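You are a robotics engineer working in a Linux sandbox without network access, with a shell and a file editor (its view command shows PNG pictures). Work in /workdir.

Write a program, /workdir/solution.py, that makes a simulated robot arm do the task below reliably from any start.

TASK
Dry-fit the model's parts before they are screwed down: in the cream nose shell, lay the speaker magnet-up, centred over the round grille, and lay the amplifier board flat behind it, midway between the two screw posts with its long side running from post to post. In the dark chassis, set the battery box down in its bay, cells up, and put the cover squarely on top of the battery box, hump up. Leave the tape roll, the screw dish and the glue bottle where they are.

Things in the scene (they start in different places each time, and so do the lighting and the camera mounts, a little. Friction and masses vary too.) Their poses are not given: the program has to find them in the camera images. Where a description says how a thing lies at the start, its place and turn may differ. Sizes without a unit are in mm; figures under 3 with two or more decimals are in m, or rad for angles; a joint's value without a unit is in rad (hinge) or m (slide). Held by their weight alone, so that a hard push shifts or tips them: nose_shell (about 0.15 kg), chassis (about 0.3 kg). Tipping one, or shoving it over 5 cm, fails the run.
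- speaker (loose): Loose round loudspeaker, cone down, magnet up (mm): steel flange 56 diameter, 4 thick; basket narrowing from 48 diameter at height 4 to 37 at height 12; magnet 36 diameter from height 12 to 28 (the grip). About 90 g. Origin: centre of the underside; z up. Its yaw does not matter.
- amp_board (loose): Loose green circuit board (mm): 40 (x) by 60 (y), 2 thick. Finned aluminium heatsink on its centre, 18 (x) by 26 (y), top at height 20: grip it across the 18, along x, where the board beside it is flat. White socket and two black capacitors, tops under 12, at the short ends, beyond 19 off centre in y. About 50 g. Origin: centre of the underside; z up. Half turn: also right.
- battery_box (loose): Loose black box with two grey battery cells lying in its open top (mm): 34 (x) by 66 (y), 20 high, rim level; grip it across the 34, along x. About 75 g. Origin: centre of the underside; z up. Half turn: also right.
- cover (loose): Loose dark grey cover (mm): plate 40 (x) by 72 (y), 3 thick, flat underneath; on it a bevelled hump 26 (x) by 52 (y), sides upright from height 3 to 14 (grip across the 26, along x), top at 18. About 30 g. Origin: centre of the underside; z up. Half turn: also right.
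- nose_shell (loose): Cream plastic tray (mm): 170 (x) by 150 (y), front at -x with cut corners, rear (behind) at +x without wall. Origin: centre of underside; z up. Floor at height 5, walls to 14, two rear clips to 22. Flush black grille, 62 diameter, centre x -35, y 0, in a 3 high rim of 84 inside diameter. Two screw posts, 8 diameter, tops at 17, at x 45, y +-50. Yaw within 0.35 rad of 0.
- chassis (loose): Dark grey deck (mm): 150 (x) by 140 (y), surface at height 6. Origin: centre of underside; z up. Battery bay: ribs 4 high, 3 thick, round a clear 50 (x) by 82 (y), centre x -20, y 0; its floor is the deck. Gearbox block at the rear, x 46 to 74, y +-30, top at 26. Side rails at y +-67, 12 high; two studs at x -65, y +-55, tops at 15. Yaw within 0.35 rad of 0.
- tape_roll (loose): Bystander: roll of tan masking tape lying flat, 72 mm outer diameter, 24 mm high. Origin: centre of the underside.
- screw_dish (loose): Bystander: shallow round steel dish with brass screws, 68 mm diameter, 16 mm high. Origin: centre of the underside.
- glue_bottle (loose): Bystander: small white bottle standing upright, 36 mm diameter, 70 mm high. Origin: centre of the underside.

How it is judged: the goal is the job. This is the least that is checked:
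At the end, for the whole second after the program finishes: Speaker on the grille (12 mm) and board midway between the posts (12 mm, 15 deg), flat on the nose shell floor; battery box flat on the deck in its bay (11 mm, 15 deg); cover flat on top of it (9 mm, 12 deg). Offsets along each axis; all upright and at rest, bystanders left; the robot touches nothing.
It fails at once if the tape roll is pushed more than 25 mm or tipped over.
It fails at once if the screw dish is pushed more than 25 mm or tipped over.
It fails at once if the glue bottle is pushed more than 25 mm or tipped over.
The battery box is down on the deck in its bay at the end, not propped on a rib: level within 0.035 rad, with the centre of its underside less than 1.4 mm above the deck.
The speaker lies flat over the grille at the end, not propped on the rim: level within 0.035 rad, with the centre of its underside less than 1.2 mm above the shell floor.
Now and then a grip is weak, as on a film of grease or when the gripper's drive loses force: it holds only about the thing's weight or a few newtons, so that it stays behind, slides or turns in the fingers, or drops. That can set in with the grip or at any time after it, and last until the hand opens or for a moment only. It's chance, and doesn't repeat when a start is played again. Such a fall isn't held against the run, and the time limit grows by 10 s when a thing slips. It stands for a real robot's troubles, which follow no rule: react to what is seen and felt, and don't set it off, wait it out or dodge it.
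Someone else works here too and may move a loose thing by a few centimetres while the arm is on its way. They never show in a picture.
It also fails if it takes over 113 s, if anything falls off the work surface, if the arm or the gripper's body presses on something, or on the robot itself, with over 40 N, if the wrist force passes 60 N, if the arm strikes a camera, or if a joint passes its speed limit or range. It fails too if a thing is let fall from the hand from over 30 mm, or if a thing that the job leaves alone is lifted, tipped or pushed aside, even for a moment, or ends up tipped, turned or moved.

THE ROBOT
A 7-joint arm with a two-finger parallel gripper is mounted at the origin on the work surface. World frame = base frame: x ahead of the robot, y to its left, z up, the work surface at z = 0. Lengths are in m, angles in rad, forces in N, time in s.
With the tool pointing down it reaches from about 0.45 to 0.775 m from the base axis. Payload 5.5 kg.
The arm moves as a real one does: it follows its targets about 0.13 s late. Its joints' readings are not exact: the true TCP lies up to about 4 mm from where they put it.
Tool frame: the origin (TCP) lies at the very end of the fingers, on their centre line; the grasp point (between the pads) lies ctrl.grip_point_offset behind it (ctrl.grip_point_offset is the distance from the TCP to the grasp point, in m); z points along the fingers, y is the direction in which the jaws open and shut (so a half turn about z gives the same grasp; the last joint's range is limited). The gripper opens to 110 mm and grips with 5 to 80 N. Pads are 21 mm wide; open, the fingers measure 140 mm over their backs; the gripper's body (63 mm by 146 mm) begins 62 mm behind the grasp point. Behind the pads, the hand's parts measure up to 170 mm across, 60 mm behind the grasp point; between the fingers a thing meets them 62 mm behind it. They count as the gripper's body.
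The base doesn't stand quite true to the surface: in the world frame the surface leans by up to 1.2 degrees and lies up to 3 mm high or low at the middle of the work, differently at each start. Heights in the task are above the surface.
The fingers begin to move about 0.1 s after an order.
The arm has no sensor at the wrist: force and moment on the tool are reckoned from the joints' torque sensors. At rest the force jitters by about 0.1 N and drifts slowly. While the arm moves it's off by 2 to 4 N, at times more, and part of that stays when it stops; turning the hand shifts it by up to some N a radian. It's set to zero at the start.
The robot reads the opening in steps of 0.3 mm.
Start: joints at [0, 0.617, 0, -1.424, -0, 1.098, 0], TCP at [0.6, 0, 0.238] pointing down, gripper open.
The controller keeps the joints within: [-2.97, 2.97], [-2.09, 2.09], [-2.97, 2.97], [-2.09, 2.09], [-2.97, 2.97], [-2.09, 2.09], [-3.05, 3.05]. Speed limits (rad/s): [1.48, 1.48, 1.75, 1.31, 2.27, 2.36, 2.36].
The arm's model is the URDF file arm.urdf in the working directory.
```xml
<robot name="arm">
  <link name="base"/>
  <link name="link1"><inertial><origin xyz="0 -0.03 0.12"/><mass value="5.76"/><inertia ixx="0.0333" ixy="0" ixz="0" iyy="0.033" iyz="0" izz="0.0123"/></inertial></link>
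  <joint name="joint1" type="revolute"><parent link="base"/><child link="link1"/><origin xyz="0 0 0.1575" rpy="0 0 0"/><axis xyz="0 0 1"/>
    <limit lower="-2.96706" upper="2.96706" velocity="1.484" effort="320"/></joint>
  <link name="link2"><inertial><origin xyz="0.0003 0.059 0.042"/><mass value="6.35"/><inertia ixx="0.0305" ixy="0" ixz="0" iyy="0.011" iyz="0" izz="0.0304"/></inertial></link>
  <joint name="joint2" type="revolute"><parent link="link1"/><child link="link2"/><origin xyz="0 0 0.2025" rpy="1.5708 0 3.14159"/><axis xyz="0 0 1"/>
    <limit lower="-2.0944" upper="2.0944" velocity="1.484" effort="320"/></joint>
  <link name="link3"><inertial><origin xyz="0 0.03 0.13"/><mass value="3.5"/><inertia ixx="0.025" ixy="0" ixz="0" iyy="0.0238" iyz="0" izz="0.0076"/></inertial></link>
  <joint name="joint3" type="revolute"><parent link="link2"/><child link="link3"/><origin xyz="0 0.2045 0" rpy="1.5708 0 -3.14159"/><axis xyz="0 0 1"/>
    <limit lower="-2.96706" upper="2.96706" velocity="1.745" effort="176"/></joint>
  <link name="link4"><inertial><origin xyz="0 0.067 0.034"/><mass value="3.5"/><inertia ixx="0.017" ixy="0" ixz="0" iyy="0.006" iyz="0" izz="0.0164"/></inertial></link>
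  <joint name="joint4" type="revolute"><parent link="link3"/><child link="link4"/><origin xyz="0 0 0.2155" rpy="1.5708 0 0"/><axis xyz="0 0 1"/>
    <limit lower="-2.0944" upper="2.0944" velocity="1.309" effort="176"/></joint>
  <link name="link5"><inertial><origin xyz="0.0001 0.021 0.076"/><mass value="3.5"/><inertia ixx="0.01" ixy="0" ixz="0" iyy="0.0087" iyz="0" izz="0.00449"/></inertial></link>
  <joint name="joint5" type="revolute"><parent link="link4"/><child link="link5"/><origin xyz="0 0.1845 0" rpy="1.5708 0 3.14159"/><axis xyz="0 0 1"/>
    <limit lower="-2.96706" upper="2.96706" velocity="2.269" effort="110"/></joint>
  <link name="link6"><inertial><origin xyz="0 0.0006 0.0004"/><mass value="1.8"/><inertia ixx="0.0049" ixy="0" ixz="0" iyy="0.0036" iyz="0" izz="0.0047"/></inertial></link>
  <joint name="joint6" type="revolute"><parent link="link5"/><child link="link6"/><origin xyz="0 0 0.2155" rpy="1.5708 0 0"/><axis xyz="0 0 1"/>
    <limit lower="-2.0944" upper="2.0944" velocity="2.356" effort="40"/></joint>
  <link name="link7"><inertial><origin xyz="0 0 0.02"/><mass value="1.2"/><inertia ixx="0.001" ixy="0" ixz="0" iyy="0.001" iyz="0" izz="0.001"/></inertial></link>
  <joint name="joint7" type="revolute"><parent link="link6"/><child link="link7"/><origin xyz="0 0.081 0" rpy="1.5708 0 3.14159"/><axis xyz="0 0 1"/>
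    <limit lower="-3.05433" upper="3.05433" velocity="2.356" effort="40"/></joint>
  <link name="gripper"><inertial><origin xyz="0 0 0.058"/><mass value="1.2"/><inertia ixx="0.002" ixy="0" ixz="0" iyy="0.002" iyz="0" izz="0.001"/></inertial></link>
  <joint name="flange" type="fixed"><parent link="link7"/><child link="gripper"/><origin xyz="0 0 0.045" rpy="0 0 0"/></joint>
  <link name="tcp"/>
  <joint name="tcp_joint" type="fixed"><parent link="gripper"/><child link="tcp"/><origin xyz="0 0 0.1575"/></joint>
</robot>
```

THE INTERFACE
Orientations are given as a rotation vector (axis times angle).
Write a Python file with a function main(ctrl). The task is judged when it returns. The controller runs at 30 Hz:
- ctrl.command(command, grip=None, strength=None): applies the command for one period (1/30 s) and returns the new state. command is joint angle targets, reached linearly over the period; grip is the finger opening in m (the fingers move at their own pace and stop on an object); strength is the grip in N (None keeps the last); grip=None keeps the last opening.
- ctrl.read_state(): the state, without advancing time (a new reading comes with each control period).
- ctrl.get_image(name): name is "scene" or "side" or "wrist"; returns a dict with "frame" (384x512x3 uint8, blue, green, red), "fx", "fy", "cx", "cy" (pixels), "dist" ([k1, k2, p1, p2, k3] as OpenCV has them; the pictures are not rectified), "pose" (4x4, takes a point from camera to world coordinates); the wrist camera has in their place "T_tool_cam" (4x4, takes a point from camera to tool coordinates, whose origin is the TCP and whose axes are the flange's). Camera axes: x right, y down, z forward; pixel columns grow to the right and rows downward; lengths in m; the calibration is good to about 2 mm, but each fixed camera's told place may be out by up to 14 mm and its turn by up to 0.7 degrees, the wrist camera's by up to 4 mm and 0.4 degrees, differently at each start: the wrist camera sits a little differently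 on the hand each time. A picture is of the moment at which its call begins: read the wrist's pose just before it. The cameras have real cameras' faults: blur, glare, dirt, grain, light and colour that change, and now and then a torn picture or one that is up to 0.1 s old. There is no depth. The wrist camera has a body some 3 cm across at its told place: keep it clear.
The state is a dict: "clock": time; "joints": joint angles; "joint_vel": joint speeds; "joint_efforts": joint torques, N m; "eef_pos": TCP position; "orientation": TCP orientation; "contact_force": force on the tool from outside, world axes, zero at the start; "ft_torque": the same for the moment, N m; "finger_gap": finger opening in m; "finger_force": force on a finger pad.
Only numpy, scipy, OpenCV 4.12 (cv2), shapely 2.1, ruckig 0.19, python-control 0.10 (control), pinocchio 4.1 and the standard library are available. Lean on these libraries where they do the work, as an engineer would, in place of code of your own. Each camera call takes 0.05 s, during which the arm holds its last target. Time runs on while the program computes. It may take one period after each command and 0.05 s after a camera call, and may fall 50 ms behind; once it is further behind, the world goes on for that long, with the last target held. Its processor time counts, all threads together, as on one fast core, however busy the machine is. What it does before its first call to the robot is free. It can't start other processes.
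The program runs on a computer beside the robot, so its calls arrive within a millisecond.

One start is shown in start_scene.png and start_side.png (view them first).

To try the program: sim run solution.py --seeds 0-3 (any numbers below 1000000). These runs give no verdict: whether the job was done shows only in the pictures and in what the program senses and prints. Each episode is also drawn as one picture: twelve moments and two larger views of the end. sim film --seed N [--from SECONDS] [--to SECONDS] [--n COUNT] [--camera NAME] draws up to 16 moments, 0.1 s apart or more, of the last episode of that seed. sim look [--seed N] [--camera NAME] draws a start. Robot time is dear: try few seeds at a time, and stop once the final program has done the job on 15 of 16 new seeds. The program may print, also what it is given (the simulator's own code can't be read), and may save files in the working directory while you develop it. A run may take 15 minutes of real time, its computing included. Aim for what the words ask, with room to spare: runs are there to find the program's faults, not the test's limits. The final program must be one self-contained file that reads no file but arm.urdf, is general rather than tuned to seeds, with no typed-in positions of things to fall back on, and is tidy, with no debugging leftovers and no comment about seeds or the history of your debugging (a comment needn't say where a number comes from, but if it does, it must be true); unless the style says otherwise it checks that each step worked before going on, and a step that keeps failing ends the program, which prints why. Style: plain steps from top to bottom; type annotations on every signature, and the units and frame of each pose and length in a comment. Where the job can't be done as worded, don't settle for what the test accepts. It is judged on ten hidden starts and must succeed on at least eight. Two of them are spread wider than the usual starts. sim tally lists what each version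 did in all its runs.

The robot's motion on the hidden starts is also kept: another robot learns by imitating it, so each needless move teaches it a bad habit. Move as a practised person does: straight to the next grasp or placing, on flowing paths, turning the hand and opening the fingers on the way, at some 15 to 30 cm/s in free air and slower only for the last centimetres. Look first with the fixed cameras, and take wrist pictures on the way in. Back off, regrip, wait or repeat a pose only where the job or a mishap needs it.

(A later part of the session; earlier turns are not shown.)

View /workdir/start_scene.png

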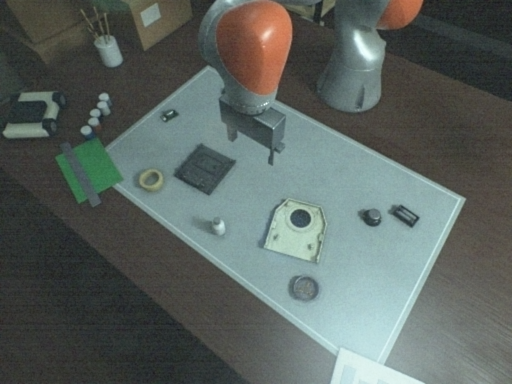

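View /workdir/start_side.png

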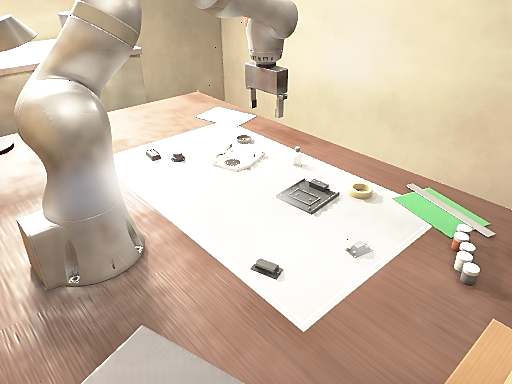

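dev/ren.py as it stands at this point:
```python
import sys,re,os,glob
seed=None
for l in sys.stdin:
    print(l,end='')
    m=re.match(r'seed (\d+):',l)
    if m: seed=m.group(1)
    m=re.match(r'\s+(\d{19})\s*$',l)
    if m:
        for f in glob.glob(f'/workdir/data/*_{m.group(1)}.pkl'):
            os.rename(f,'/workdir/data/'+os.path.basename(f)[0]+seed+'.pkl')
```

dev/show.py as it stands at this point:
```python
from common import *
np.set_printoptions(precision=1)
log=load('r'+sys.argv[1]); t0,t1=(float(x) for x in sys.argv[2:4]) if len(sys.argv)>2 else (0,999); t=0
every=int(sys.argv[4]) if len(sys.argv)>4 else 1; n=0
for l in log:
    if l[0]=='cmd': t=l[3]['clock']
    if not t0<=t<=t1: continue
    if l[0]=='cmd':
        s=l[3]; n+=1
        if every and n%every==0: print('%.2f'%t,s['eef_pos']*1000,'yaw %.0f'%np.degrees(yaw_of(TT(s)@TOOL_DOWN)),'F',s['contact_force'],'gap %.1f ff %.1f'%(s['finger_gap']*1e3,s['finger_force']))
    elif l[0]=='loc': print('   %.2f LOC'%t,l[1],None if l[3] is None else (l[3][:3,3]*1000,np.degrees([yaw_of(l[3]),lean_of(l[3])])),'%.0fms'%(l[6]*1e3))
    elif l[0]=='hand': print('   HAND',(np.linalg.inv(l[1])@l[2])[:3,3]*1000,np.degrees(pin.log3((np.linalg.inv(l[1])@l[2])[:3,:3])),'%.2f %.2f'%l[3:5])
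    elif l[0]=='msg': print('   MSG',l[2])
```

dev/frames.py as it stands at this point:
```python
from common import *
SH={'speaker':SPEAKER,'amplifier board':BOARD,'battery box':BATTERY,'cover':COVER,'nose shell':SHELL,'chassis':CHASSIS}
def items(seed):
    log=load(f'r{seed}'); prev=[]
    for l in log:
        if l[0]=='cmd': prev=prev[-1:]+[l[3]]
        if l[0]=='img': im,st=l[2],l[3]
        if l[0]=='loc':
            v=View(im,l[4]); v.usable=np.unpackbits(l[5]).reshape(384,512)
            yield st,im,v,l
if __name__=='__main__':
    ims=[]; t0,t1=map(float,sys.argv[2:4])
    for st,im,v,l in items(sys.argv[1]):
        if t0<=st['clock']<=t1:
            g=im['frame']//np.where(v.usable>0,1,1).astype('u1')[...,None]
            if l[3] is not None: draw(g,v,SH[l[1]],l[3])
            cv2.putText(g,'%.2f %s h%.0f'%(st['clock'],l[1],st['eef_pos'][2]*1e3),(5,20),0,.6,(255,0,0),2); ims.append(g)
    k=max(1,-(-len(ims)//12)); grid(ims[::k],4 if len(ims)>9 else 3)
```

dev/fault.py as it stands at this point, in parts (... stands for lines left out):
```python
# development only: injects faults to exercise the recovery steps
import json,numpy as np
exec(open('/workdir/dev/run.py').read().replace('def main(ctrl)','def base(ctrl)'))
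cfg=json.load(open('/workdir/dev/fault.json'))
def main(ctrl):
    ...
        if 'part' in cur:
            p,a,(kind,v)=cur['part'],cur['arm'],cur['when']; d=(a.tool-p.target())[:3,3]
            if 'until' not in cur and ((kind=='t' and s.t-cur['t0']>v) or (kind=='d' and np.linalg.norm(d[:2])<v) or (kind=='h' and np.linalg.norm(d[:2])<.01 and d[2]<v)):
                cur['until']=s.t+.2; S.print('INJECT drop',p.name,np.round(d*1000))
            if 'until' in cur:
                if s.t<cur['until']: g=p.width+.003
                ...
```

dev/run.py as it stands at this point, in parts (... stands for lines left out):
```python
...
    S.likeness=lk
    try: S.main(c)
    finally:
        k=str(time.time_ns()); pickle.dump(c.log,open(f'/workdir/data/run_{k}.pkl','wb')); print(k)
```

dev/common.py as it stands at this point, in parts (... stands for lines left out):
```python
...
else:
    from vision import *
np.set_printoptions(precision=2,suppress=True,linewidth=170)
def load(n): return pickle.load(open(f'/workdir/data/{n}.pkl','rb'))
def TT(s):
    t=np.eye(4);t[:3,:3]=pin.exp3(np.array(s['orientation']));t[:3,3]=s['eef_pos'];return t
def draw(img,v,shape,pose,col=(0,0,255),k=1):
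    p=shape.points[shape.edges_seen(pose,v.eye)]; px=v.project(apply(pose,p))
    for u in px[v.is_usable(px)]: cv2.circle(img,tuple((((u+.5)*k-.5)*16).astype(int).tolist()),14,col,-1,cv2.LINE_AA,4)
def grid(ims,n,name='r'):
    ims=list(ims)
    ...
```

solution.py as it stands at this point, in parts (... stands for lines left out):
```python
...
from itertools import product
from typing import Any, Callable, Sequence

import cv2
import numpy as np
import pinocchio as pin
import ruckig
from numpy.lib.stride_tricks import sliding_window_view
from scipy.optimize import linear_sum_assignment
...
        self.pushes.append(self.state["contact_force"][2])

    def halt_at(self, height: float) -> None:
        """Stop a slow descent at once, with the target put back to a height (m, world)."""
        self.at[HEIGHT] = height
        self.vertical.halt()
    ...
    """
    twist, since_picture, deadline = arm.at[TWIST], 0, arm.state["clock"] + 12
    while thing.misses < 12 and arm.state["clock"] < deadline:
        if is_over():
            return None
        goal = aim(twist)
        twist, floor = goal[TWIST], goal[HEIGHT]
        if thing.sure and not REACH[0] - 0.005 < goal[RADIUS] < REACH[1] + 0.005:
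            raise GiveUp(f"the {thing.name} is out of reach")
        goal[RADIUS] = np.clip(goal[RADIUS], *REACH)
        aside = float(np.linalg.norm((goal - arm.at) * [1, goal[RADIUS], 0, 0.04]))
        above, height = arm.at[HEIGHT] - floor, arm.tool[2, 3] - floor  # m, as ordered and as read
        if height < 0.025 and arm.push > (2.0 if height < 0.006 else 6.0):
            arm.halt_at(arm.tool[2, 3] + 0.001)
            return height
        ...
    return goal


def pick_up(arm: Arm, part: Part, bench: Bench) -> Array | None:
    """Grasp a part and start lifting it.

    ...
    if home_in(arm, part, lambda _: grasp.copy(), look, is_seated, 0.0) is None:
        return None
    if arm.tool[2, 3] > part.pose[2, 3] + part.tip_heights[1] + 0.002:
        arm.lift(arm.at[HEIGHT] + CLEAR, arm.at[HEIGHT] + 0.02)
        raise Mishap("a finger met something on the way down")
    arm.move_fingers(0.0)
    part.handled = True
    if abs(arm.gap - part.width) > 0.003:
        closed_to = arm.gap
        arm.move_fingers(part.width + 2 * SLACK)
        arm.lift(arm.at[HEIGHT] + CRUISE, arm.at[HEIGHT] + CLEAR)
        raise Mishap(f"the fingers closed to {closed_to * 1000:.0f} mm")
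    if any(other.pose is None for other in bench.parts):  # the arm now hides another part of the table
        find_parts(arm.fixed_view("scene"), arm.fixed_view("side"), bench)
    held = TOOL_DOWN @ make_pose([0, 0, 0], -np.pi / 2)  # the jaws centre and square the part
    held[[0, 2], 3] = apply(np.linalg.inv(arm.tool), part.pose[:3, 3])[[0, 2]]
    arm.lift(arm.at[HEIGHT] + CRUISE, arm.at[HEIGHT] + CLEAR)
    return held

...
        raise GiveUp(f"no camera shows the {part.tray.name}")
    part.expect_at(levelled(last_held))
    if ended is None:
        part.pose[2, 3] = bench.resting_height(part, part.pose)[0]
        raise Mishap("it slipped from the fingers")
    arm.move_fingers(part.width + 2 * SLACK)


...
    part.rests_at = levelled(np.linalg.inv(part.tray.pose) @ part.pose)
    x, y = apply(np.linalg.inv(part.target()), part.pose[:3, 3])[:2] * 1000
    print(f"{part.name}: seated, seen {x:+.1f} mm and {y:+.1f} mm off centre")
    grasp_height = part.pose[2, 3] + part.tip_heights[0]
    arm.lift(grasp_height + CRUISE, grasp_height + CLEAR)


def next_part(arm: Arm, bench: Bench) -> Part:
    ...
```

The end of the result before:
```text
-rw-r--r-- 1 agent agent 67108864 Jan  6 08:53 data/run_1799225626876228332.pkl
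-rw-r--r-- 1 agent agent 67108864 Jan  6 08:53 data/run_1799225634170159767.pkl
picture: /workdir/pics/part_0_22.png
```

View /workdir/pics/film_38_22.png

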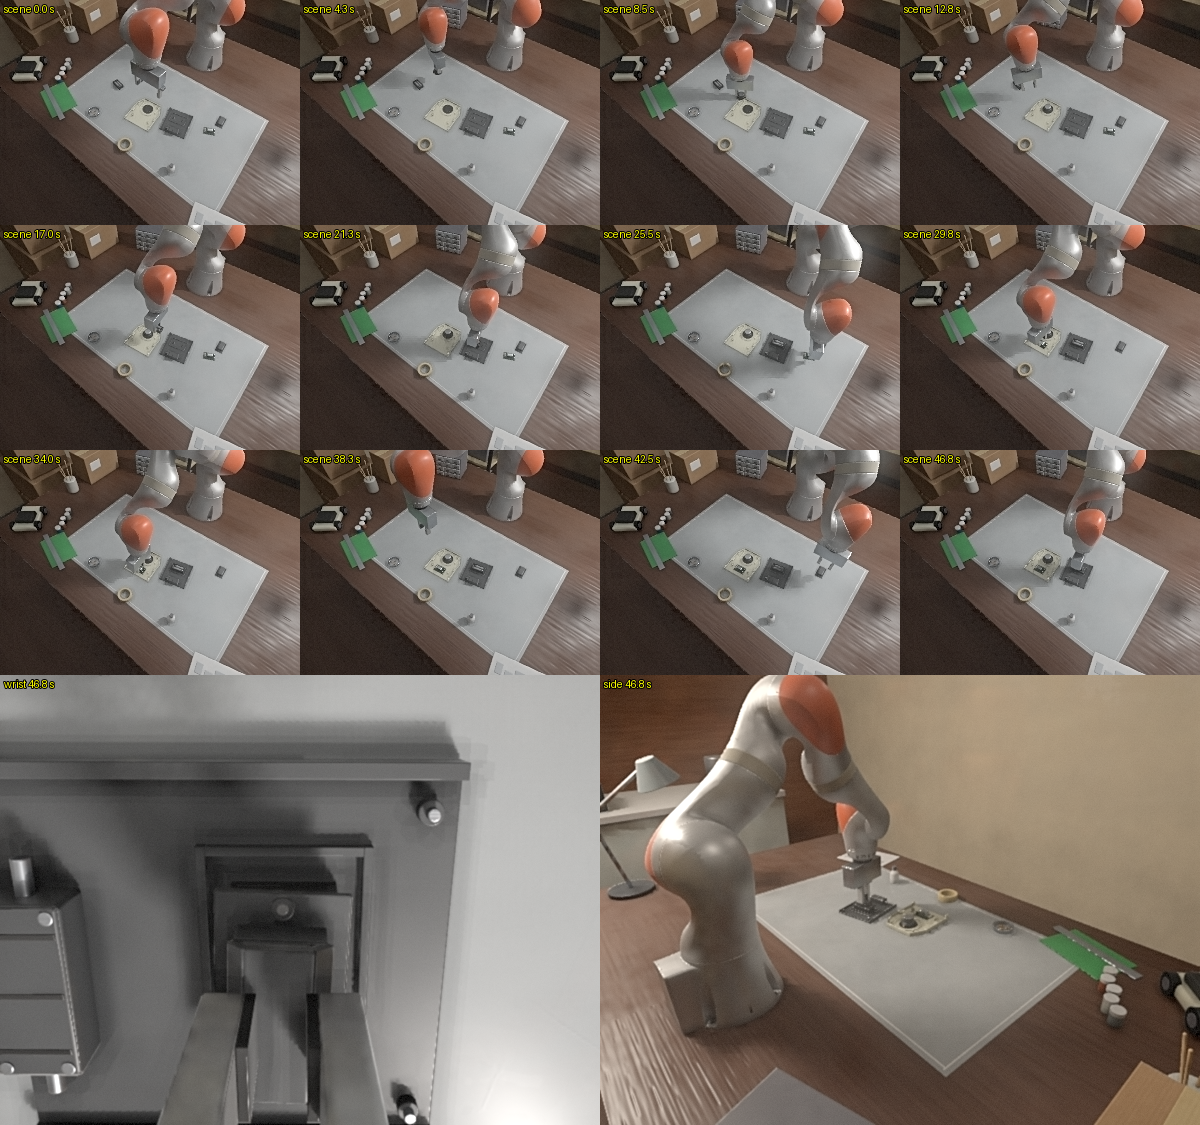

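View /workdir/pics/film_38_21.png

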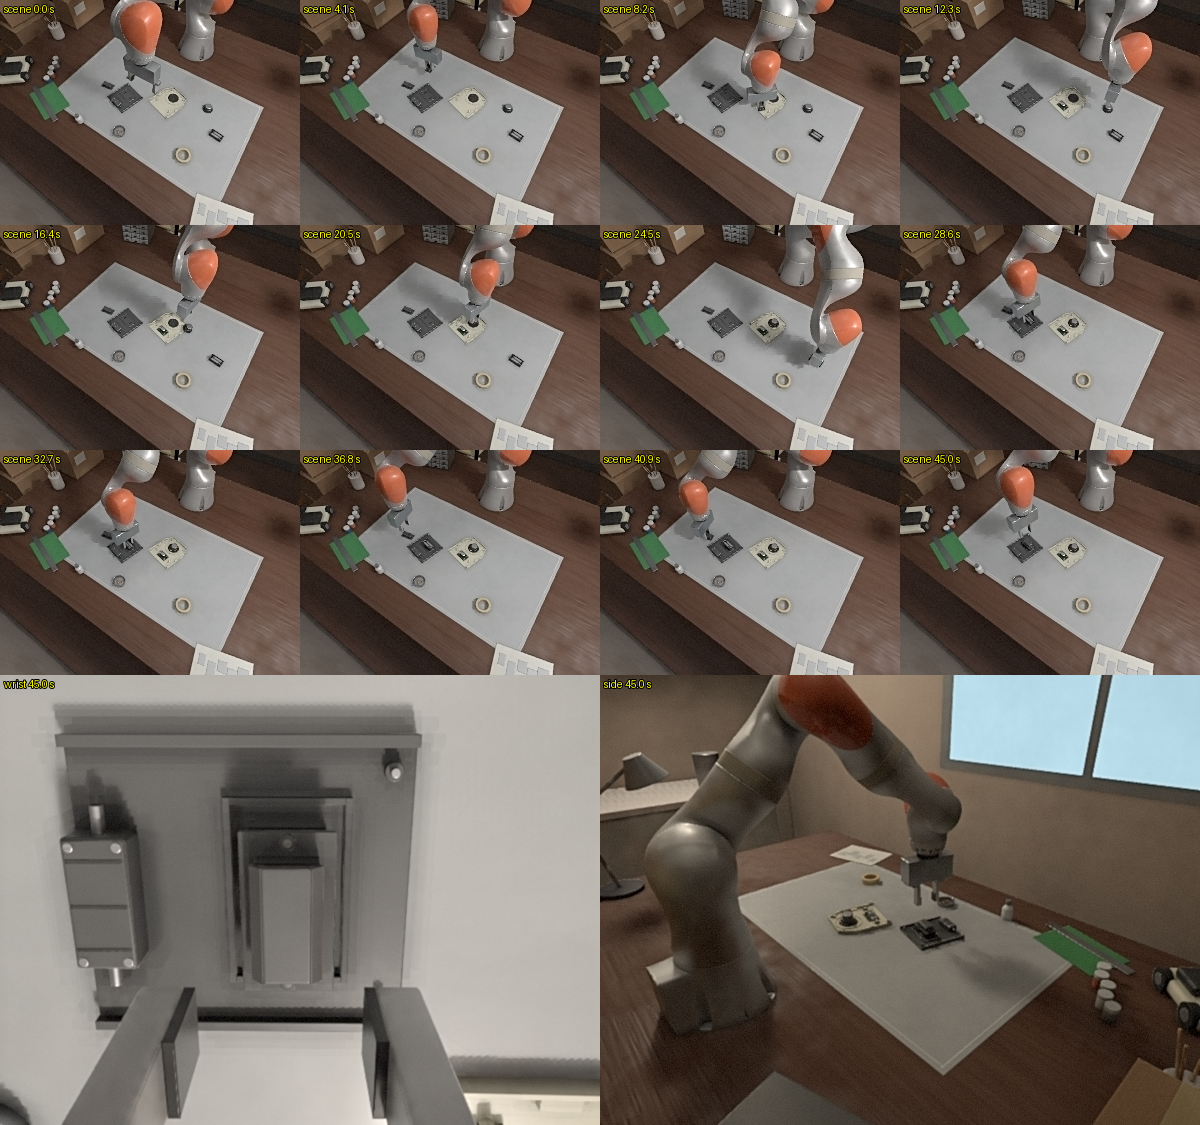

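```bash
cd /workdir && export OMP_NUM_THREADS=1 OPENBLAS_NUM_THREADS=1; rm data/run_*; python3 - <<'E'
exec(open('dev/ed.py').read())
rep('''        if is_over():
            return None
        goal = aim(twist)
''','''        goal = aim(twist)
''')
rep('''        if height < 0.025 and arm.push''','''        if is_over():
            if above < height < 0.05:
                arm.halt_at(arm.tool[2, 3])
            return None
        if height < 0.025 and arm.push''')
rep('''        part.pose[2, 3] = bench.resting_height(part, part.pose)[0]
        raise''','''        part.pose[2, 3] = bench.resting_height(part, part.pose)[0]
        rise_from(arm, part)
        raise''')
rep('''    grasp_height = part.pose[2, 3] + part.tip_heights[0]
    arm.lift(grasp_height + CRUISE, grasp_height + CLEAR)
''','''    rise_from(arm, part)
''')
rep('''def pick_up(''','''def rise_from(arm: Arm, part: Part) -> None:
    """Go straight up until the hand is clear of a part, or of the place where it was picked up."""
    grasp_height = part.pose[2, 3] + part.tip_heights[0]
    arm.lift(grasp_height + CRUISE, grasp_height + CLEAR)


def pick_up(''')
rep('''        arm.lift(arm.at[HEIGHT] + CLEAR, arm.at[HEIGHT] + 0.02)
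''','''        rise_from(arm, part)
''')
rep('''        arm.lift(arm.at[HEIGHT] + CRUISE, arm.at[HEIGHT] + CLEAR)
        raise Mishap(f"the fingers''','''        rise_from(arm, part)
        raise Mishap(f"the fingers''')
rep('''    arm.lift(arm.at[HEIGHT] + CRUISE, arm.at[HEIGHT] + CLEAR)
    return held''','''    rise_from(arm, part)
    return held''')
rep('''"""Stop a slow descent at once''','''"""Stop a descent at once''')
save()
r=open('dev/run.py').read()
r=r.replace("k=str(time.time_ns());","import cv2\n        for l in c.log:\n            if l[0]=='img': l[2]['frame']=cv2.imencode('.jpg',l[2]['frame'],[1,98])[1]\n        k=str(time.time_ns());")
open('dev/run.py','w').write(r)
r=open('dev/common.py').read()
r=r.replace("def load(n): return pickle.load(open(f'/workdir/data/{n}.pkl','rb'))","""def load(n):
    d=pickle.load(open(f'/workdir/data/{n}.pkl','rb'))
    if isinstance(d,list):
        for l in d:
            if l[0]=='img' and l[2]['frame'].ndim<3: l[2]['frame']=cv2.imdecode(l[2]['frame'],1)
    return d""")
open('dev/common.py','w').write(r)
E
sed -i "s/cur\['until'\]=s.t+.2/cur['until']=s.t+.12/" dev/fault.py
echo '{"drop":{"speaker":["d",0.11],"amplifier board":["d",0.15],"battery box":["d",0.12],"cover":["h",0.065]}}' > dev/fault.json
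sim run dev/fault.py --seeds 22,24,25 | python3 dev/ren.py
```

```text
seed 22: ran (42.71 s, 1.18 s of it while the program computed)
  peaks (forces smoothed over 0.04 s; joint_speed as a share of its limit): {'wrist_N': 23.97, 'joint_speed': 0.55}
  printed:
    4.9 INJECT drop speaker [-53. -87. 105.]
    5.2 speaker: it slipped from the fingers
    5.5 speaker: seated, seen +1.8 mm and +2.6 mm off centre
    10.7 INJECT drop battery box [  41. -106.   98.]
    11.0 battery box: it slipped from the fingers
    16.7 battery box: seated, seen -0.5 mm and +1.7 mm off centre
    21.4 INJECT drop amplifier board [-41. 139.  97.]
    21.7 amplifier board: it slipped from the fingers
    28.1 amplifier board: it did not come to rest in its seat
    33.0 amplifier board: seated, seen +0.1 mm and -0.5 mm off centre
    39.3 INJECT drop cover [ 0. -0. 63.]
    39.8 cover: it slipped from the fingers
    40.3 cover: seated, seen -3.2 mm and -1.6 mm off centre
    40.3 All four parts are fitted.
    1799225761636707090
seed 24: ran (42.36 s, 0.99 s of it while the program computed)
  peaks (forces smoothed over 0.04 s; joint_speed as a share of its limit): {'wrist_N': 4.51, 'joint_speed': 0.61}; upsets: ['speaker was moved 35 mm at 1.6 s']
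  printed:
    5.6 INJECT drop amplifier board [-123.  -81.   97.]
    6.0 amplifier board: it slipped from the fingers
    11.4 amplifier board: seated, seen +0.1 mm and -0.2 mm off centre
    17.0 INJECT drop speaker [ -21. -103.  105.]
    17.3 speaker: it slipped from the fingers
    22.2 speaker: seated, seen -0.5 mm and +2.1 mm off centre
    27.9 INJECT drop battery box [ -3. 114.  98.]
    28.2 battery box: it slipped from the fingers
    33.4 battery box: seated, seen -0.2 mm and -1.0 mm off centre
    38.9 INJECT drop cover [ 0.  0. 64.]
    39.5 cover: it slipped from the fingers
    40.0 cover: seated, seen -6.1 mm and -1.0 mm off centre
    40.0 All four parts are fitted.
    1799225756348260275
seed 25: ran (31.76 s, 0.33 s of it while the program computed)
  peaks (forces smoothed over 0.04 s; joint_speed as a share of its limit): {'wrist_N': 3.24, 'joint_speed': 0.67}
  printed:
    4.8 INJECT drop amplifier board [ 32. 138.  97.]
    5.2 amplifier board: it slipped from the fingers
    13.9 amplifier board: the fingers closed to 3 mm
    17.4 amplifier board: the fingers closed to 3 mm
    23.2 amplifier board: the fingers closed to 3 mm
    26.8 amplifier board: the fingers closed to 3 mm
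    29.9 amplifier board: the fingers closed to 3 mm
    29.9 Stopped: the amplifier board keeps going wrong.
    1799225745457022864
seed 22 drawn, picture: /workdir/pics/film_41_22.png
seed 24 drawn, picture: /workdir/pics/film_41_24.png
seed 25 drawn, picture: /workdir/pics/film_41_25.png
3 run
```

View /workdir/pics/film_41_22.png

View /workdir/pics/film_41_25.png

```bash
cd /workdir && export OMP_NUM_THREADS=1 OPENBLAS_NUM_THREADS=1; python3 dev/show.py 22 4.8 6 2;python3 dev/show.py 22 21 34 0; python3 dev/show.py 25 4.8 14 0; python3 dev/frames.py 25 5 14; cp pics/r.png pics/r2.png;  python3 dev/frames.py 22 21.5 29.5
```

View /workdir/pics/r2.png

View /workdir/pics/r.png

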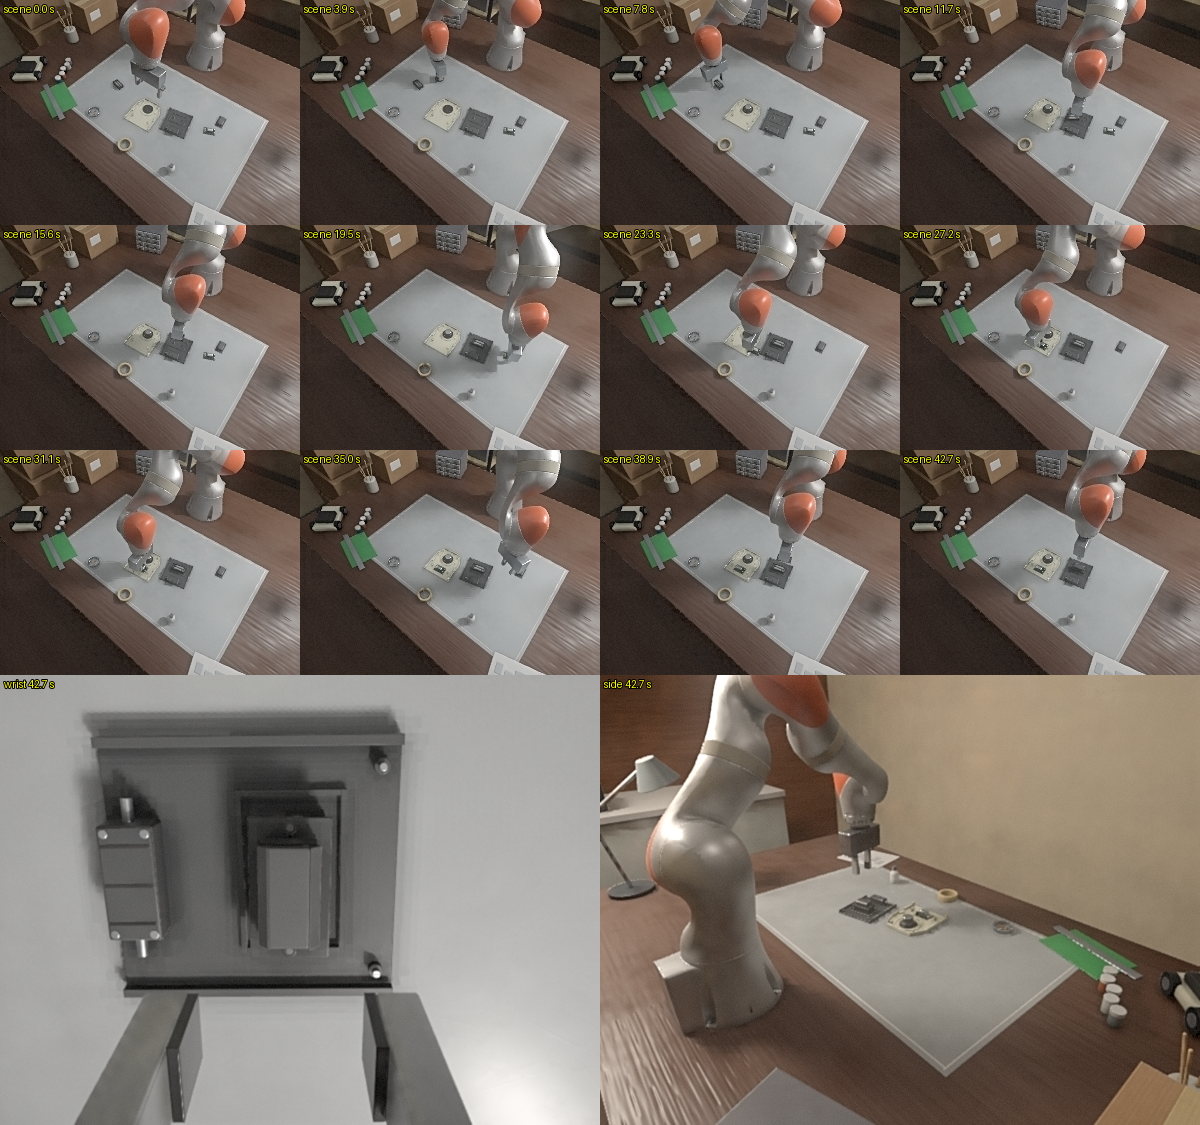

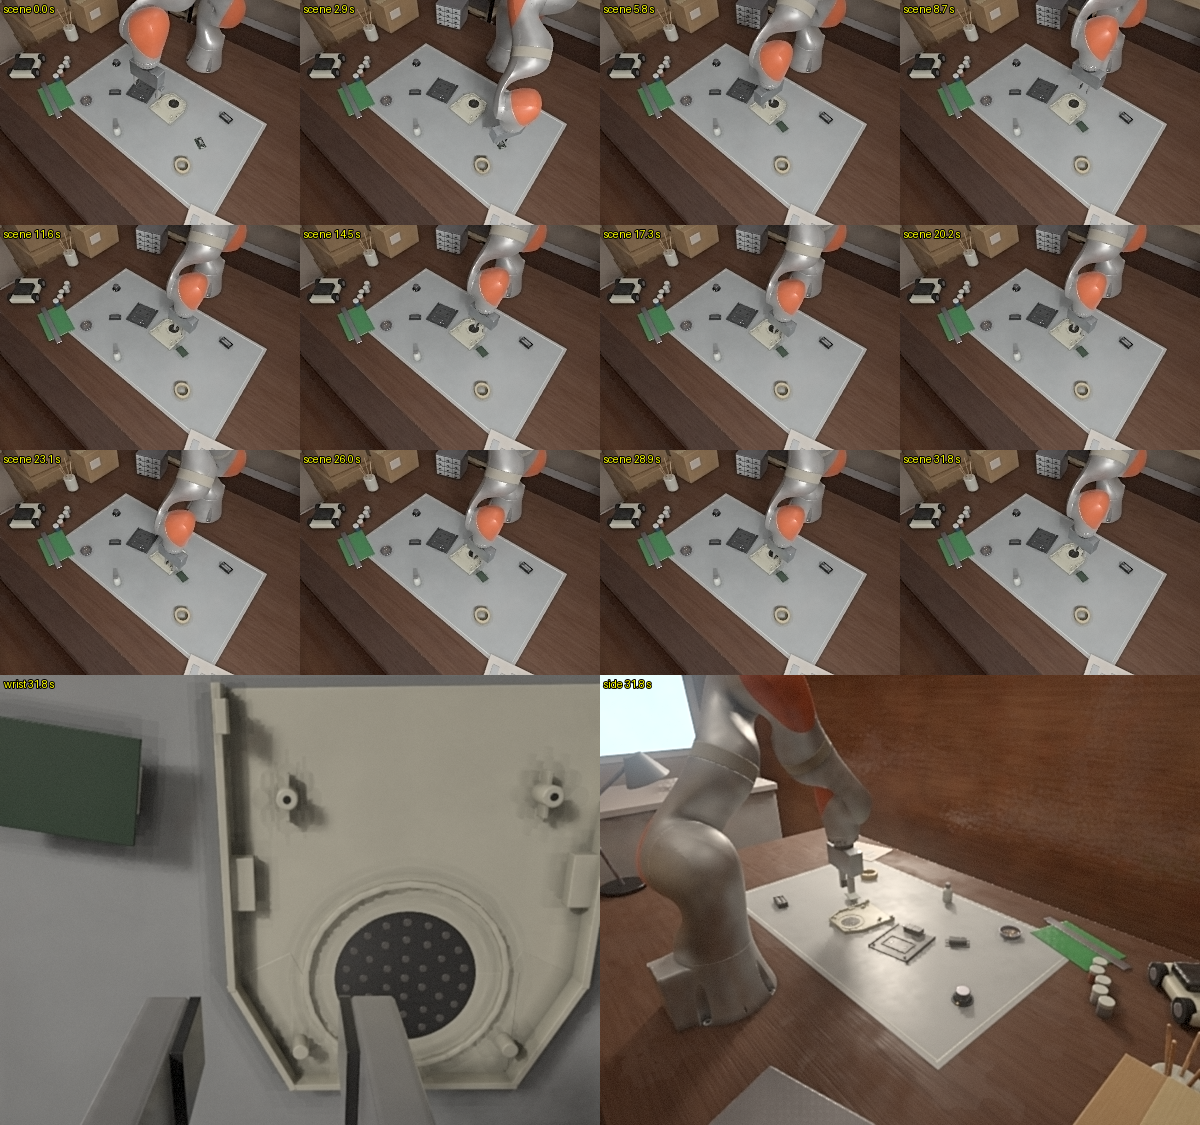

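```text
4.83 [ 506.8 -134.5  111.3] yaw -15 F [-1.3 -0.2 -0.9] gap 35.6 ff 15.0
   MSG INJECT drop speaker [-53. -87. 105.]
4.90 [ 515.9 -118.9  111.3] yaw -13 F [ 0.1  1.1 -1.1] gap 35.6 ff 15.0
4.97 [ 524.4 -103.2  111.3] yaw -11 F [ 0.1 -0.8 -0.4] gap 35.6 ff 15.0
5.03 [532.3 -88.  111.3] yaw -9 F [0.2 0.7 0.8] gap 38.3 ff 0.0
5.10 [539.5 -74.4 111.3] yaw -8 F [-0.7  0.5  0. ] gap 38.6 ff 0.0
5.17 [546.1 -62.9 110.5] yaw -7 F [-0.2  2.3  1. ] gap 24.7 ff 0.0
   MSG speaker: it slipped from the fingers
5.23 [552.2 -53.7 108. ] yaw -6 F [0.1 1.2 0.9] gap 6.8 ff 0.0
5.30 [557.5 -46.9 103.6] yaw -5 F [0.  0.3 1.6] gap 8.1 ff 0.0
   5.30 LOC nose shell (array([598. , -36.9,   2.4]), array([6., 0.])) 58ms
   5.30 LOC speaker (array([564.6, -37.8,   8.3]), array([4.5, 0. ])) 56ms
5.42 [562.5 -41.1  95.4] yaw -4 F [0.9 1.3 0.8] gap 45.8 ff 0.0
5.48 [562.5 -41.   93. ] yaw -4 F [0.1 0.4 1.1] gap 53.6 ff 0.0
   5.48 LOC nose shell (array([598.6, -35.9,   1.4]), array([6.1, 0. ])) 47ms
   5.48 LOC speaker (array([565.5, -37. ,   7.7]), array([3.1, 0. ])) 44ms
   MSG speaker: seated, seen +1.8 mm and +2.6 mm off centre
5.60 [560.7 -42.8  91.2] yaw -4 F [-0.7 -0.6  2.5] gap 55.9 ff 0.0
5.67 [561.  -43.   89.4] yaw -5 F [-0.7 -0.2  2.1] gap 54.9 ff 0.0
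5.73 [562.4 -43.   87.4] yaw -5 F [-0.2 -0.2  1.1] gap 54.2 ff 0.0
5.80 [564.4 -43.9  86.9] yaw -7 F [-0.4  0.4 -0.9] gap 53.9 ff 0.0
5.87 [566.5 -46.8  88.7] yaw -9 F [-1.1  0.9 -0.5] gap 53.9 ff 0.0
5.93 [568.5 -52.2  92.2] yaw -13 F [0.1 2.7 0.3] gap 53.9 ff 0.0
6.00 [570.3 -60.3  95.7] yaw -17 F [-1.7  2.   0.9] gap 53.9 ff 0.0
   MSG INJECT drop amplifier board [-41. 139.  97.]
   MSG amplifier board: it slipped from the fingers
   22.21 LOC nose shell (array([597.9, -36.6,   1.5]), array([5.9, 0. ])) 68ms
   22.21 LOC amplifier board (array([625.4,  52.5,  12.7]), array([15.2, 16.3])) 85ms
   22.49 LOC nose shell (array([597.9, -34.5,   1.5]), array([6.4, 0. ])) 56ms
   22.49 LOC amplifier board (array([627.9,  46.4,  14.8]), array([14.4, 11.4])) 83ms
   22.73 LOC amplifier board (array([627.9,  48.1,  15. ]), array([13.8, 11.8])) 80ms
   22.91 LOC amplifier board (array([628.5,  45.9,  16.3]), array([14.3, 11.1])) 76ms
   23.09 LOC amplifier board (array([628.2,  47. ,  14.9]), array([14.5, 11.8])) 80ms
   23.27 LOC amplifier board (array([628.2,  46.8,  14.6]), array([14.3, 10.2])) 83ms
   23.46 LOC amplifier board (array([627.7,  49.2,  15.7]), array([14.5,  0. ])) 80ms
   23.64 LOC amplifier board (array([627.7,  49.4,  15.9]), array([14.2,  0. ])) 76ms
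   23.82 LOC amplifier board (array([628.7,  44.9,  14.8]), array([14.1, 11.3])) 66ms
   24.01 LOC amplifier board (array([627.3,  49.9,  14. ]), array([14.5, 14. ])) 64ms
   24.19 LOC amplifier board (array([628.2,  46.6,  14.8]), array([15.1,  7.6])) 92ms
   24.38 LOC amplifier board (array([628.4,  46.2,  15.3]), array([14.4,  7.8])) 71ms
   25.82 LOC nose shell (array([598.3, -38.9,   2. ]), array([6.2, 0. ])) 40ms
   26.11 LOC nose shell (array([598.1, -39.1,   1.3]), array([6., 0.])) 56ms
   26.29 LOC nose shell (array([598.1, -36.7,   0.2]), array([5.9, 0. ])) 56ms
   26.48 LOC nose shell (array([597.7, -36.5,   1.1]), array([6.1, 0. ])) 55ms
   26.66 LOC nose shell (array([597.7, -36.1,   1.7]), array([6.2, 0. ])) 39ms
   26.84 LOC nose shell (array([597.8, -36.1,   1.1]), array([6.2, 0. ])) 44ms
   27.02 LOC nose shell (array([597.8, -36. ,   0.9]), array([6.2, 0. ])) 40ms
   27.61 LOC amplifier board (array([641.1, -16. ,   6.4]), array([-173.8,    0. ])) 36ms
   27.61 LOC amplifier board (array([641. , -15.9,   6.1]), array([-173.6,    0. ])) 28ms
   27.61 LOC amplifier board (array([641. , -15.9,   5.9]), array([-173.4,    0. ])) 32ms
   MSG amplifier board: it did not come to rest in its seat
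   28.23 LOC amplifier board (array([641.2, -17.2,   5.7]), array([-173.5,    0. ])) 76ms
   28.41 LOC amplifier board (array([641.1, -17.2,   5.1]), array([-173.5,    0. ])) 91ms
   28.59 LOC amplifier board (array([641. , -15.7,   6.5]), array([-173.5,    0. ])) 88ms
   28.77 LOC amplifier board (array([641. , -15.6,   6.9]), array([-173.5,    0. ])) 87ms
   28.96 LOC amplifier board (array([641. , -15.2,   5.9]), array([6.5, 0. ])) 87ms
   29.14 LOC amplifier board (array([641. , -15.9,   6.6]), array([6.6, 0. ])) 95ms
   29.32 LOC amplifier board (array([641. , -15.6,   6.2]), array([6.6, 0. ])) 79ms
   29.51 LOC amplifier board (array([641. , -15.6,   6.2]), array([6.6, 0. ])) 87ms
   29.69 LOC amplifier board (array([641. , -15.5,   5.9]), array([6.6, 0. ])) 76ms
   29.88 LOC amplifier board (array([641. , -15.6,   6.1]), array([6.7, 0. ])) 80ms
   30.06 LOC amplifier board (array([641. , -15.5,   5.9]), array([6.6, 0. ])) 64ms
   31.18 LOC nose shell (array([597.4, -36.5,   2.9]), array([6.2, 0. ])) 40ms
   31.36 LOC nose shell (array([598. , -36.2,   0.6]), array([5.9, 0. ])) 48ms
   31.54 LOC nose shell (array([597.8, -36.5,   1.2]), array([6.1, 0. ])) 48ms
   31.73 LOC nose shell (array([597.8, -36.5,   1.1]), array([6., 0.])) 47ms
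   31.91 LOC nose shell (array([597.6, -36.3,   2. ]), array([6.1, 0. ])) 54ms
   32.09 LOC nose shell (array([597.8, -36.2,   1.4]), array([6.2, 0. ])) 42ms
   32.27 LOC nose shell (array([597.8, -36. ,   1. ]), array([6.2, 0. ])) 36ms
   32.99 LOC amplifier board (array([642.6, -31.8,   6.8]), array([-173.9,    0. ])) 28ms
   MSG amplifier board: seated, seen +0.1 mm and -0.5 mm off centre
   MSG INJECT drop amplifier board [ 32. 138.  97.]
   MSG amplifier board: it slipped from the fingers
   5.62 LOC nose shell (array([464.8,  54.7,   4.8]), array([-5.8,  0. ])) 52ms
   5.62 LOC amplifier board None 80ms
   5.86 LOC nose shell (array([464.1,  50.7,   3.8]), array([-6.3,  0. ])) 44ms
   5.86 LOC amplifier board None 64ms
   6.04 LOC amplifier board None 82ms
   6.22 LOC amplifier board None 80ms
   6.41 LOC amplifier board (array([449.1, 112. ,  16.2]), array([83.9,  9.7])) 75ms
   7.29 LOC amplifier board (array([523.9, 102.8,  21.3]), array([81.6,  0. ])) 89ms
   7.47 LOC amplifier board None 73ms
   7.66 LOC amplifier board (array([439.8, 110.7,  15. ]), array([86.3, 12.1])) 80ms
   8.38 LOC amplifier board (array([437.7, 110.4,  13.7]), array([88.4, 10.3])) 83ms
   8.62 LOC amplifier board (array([419.7, 104.2,  12. ]), array([110.,   0.])) 70ms
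   8.81 LOC amplifier board (array([412.7, 100.1,  18.1]), array([110.4,   0. ])) 80ms
   8.99 LOC amplifier board (array([413.1,  99.8,  17.9]), array([109.8,   0. ])) 96ms
   9.18 LOC amplifier board (array([407.6,  97.3,  18.1]), array([111.,   0.])) 91ms
   9.36 LOC amplifier board (array([405.9,  96.9,  18.2]), array([111.3,   0. ])) 92ms
   9.54 LOC amplifier board (array([406.6,  97.4,  21.2]), array([111.7,  12. ])) 56ms
   9.72 LOC amplifier board (array([404.3,  96.9,  20.9]), array([112.2,  13.4])) 57ms
   9.91 LOC amplifier board (array([417.6, 103.1,   8.4]), array([110.4,   0. ])) 68ms
   10.09 LOC amplifier board (array([409. ,  98.5,  21. ]), array([109.8,  11.7])) 84ms
   10.28 LOC amplifier board (array([440.9, 110.4,  19.1]), array([84.6,  0. ])) 88ms
   10.46 LOC amplifier board (array([440.7, 110.6,  20.8]), array([83.9,  9.9])) 104ms
   10.64 LOC amplifier board (array([440. , 110.6,  21.4]), array([83. ,  8.7])) 68ms
   10.82 LOC amplifier board (array([460.2, 109.2,   8.9]), array([82.8,  0. ])) 68ms
   11.01 LOC amplifier board (array([461.1, 109.3,   9.4]), array([84.4,  0. ])) 72ms
   11.19 LOC amplifier board (array([462.1, 109.3,   9.4]), array([83.9,  0. ])) 100ms
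   11.38 LOC amplifier board (array([460.5, 109.4,   9.7]), array([84.1,  0. ])) 83ms
   11.56 LOC amplifier board (array([461.5, 109.2,   9.7]), array([84.,  0.])) 75ms
   11.74 LOC amplifier board (array([463.1, 108.8,  12.1]), array([83.7,  0. ])) 69ms
   11.93 LOC amplifier board (array([463.4, 108.8,  11.9]), array([83.9,  0. ])) 80ms
   12.11 LOC amplifier board (array([461.5, 109.4,   9.6]), array([83.9,  0. ])) 83ms
   12.29 LOC amplifier board (array([463.2, 108.8,  12. ]), array([83.7,  0. ])) 80ms
   12.47 LOC amplifier board (array([457.3, 110. ,   9.4]), array([83.9,  0. ])) 92ms
   12.66 LOC amplifier board (array([455.4, 109. ,   9.4]), array([86.8,  0. ])) 82ms
   MSG amplifier board: the fingers closed to 3 mm
```

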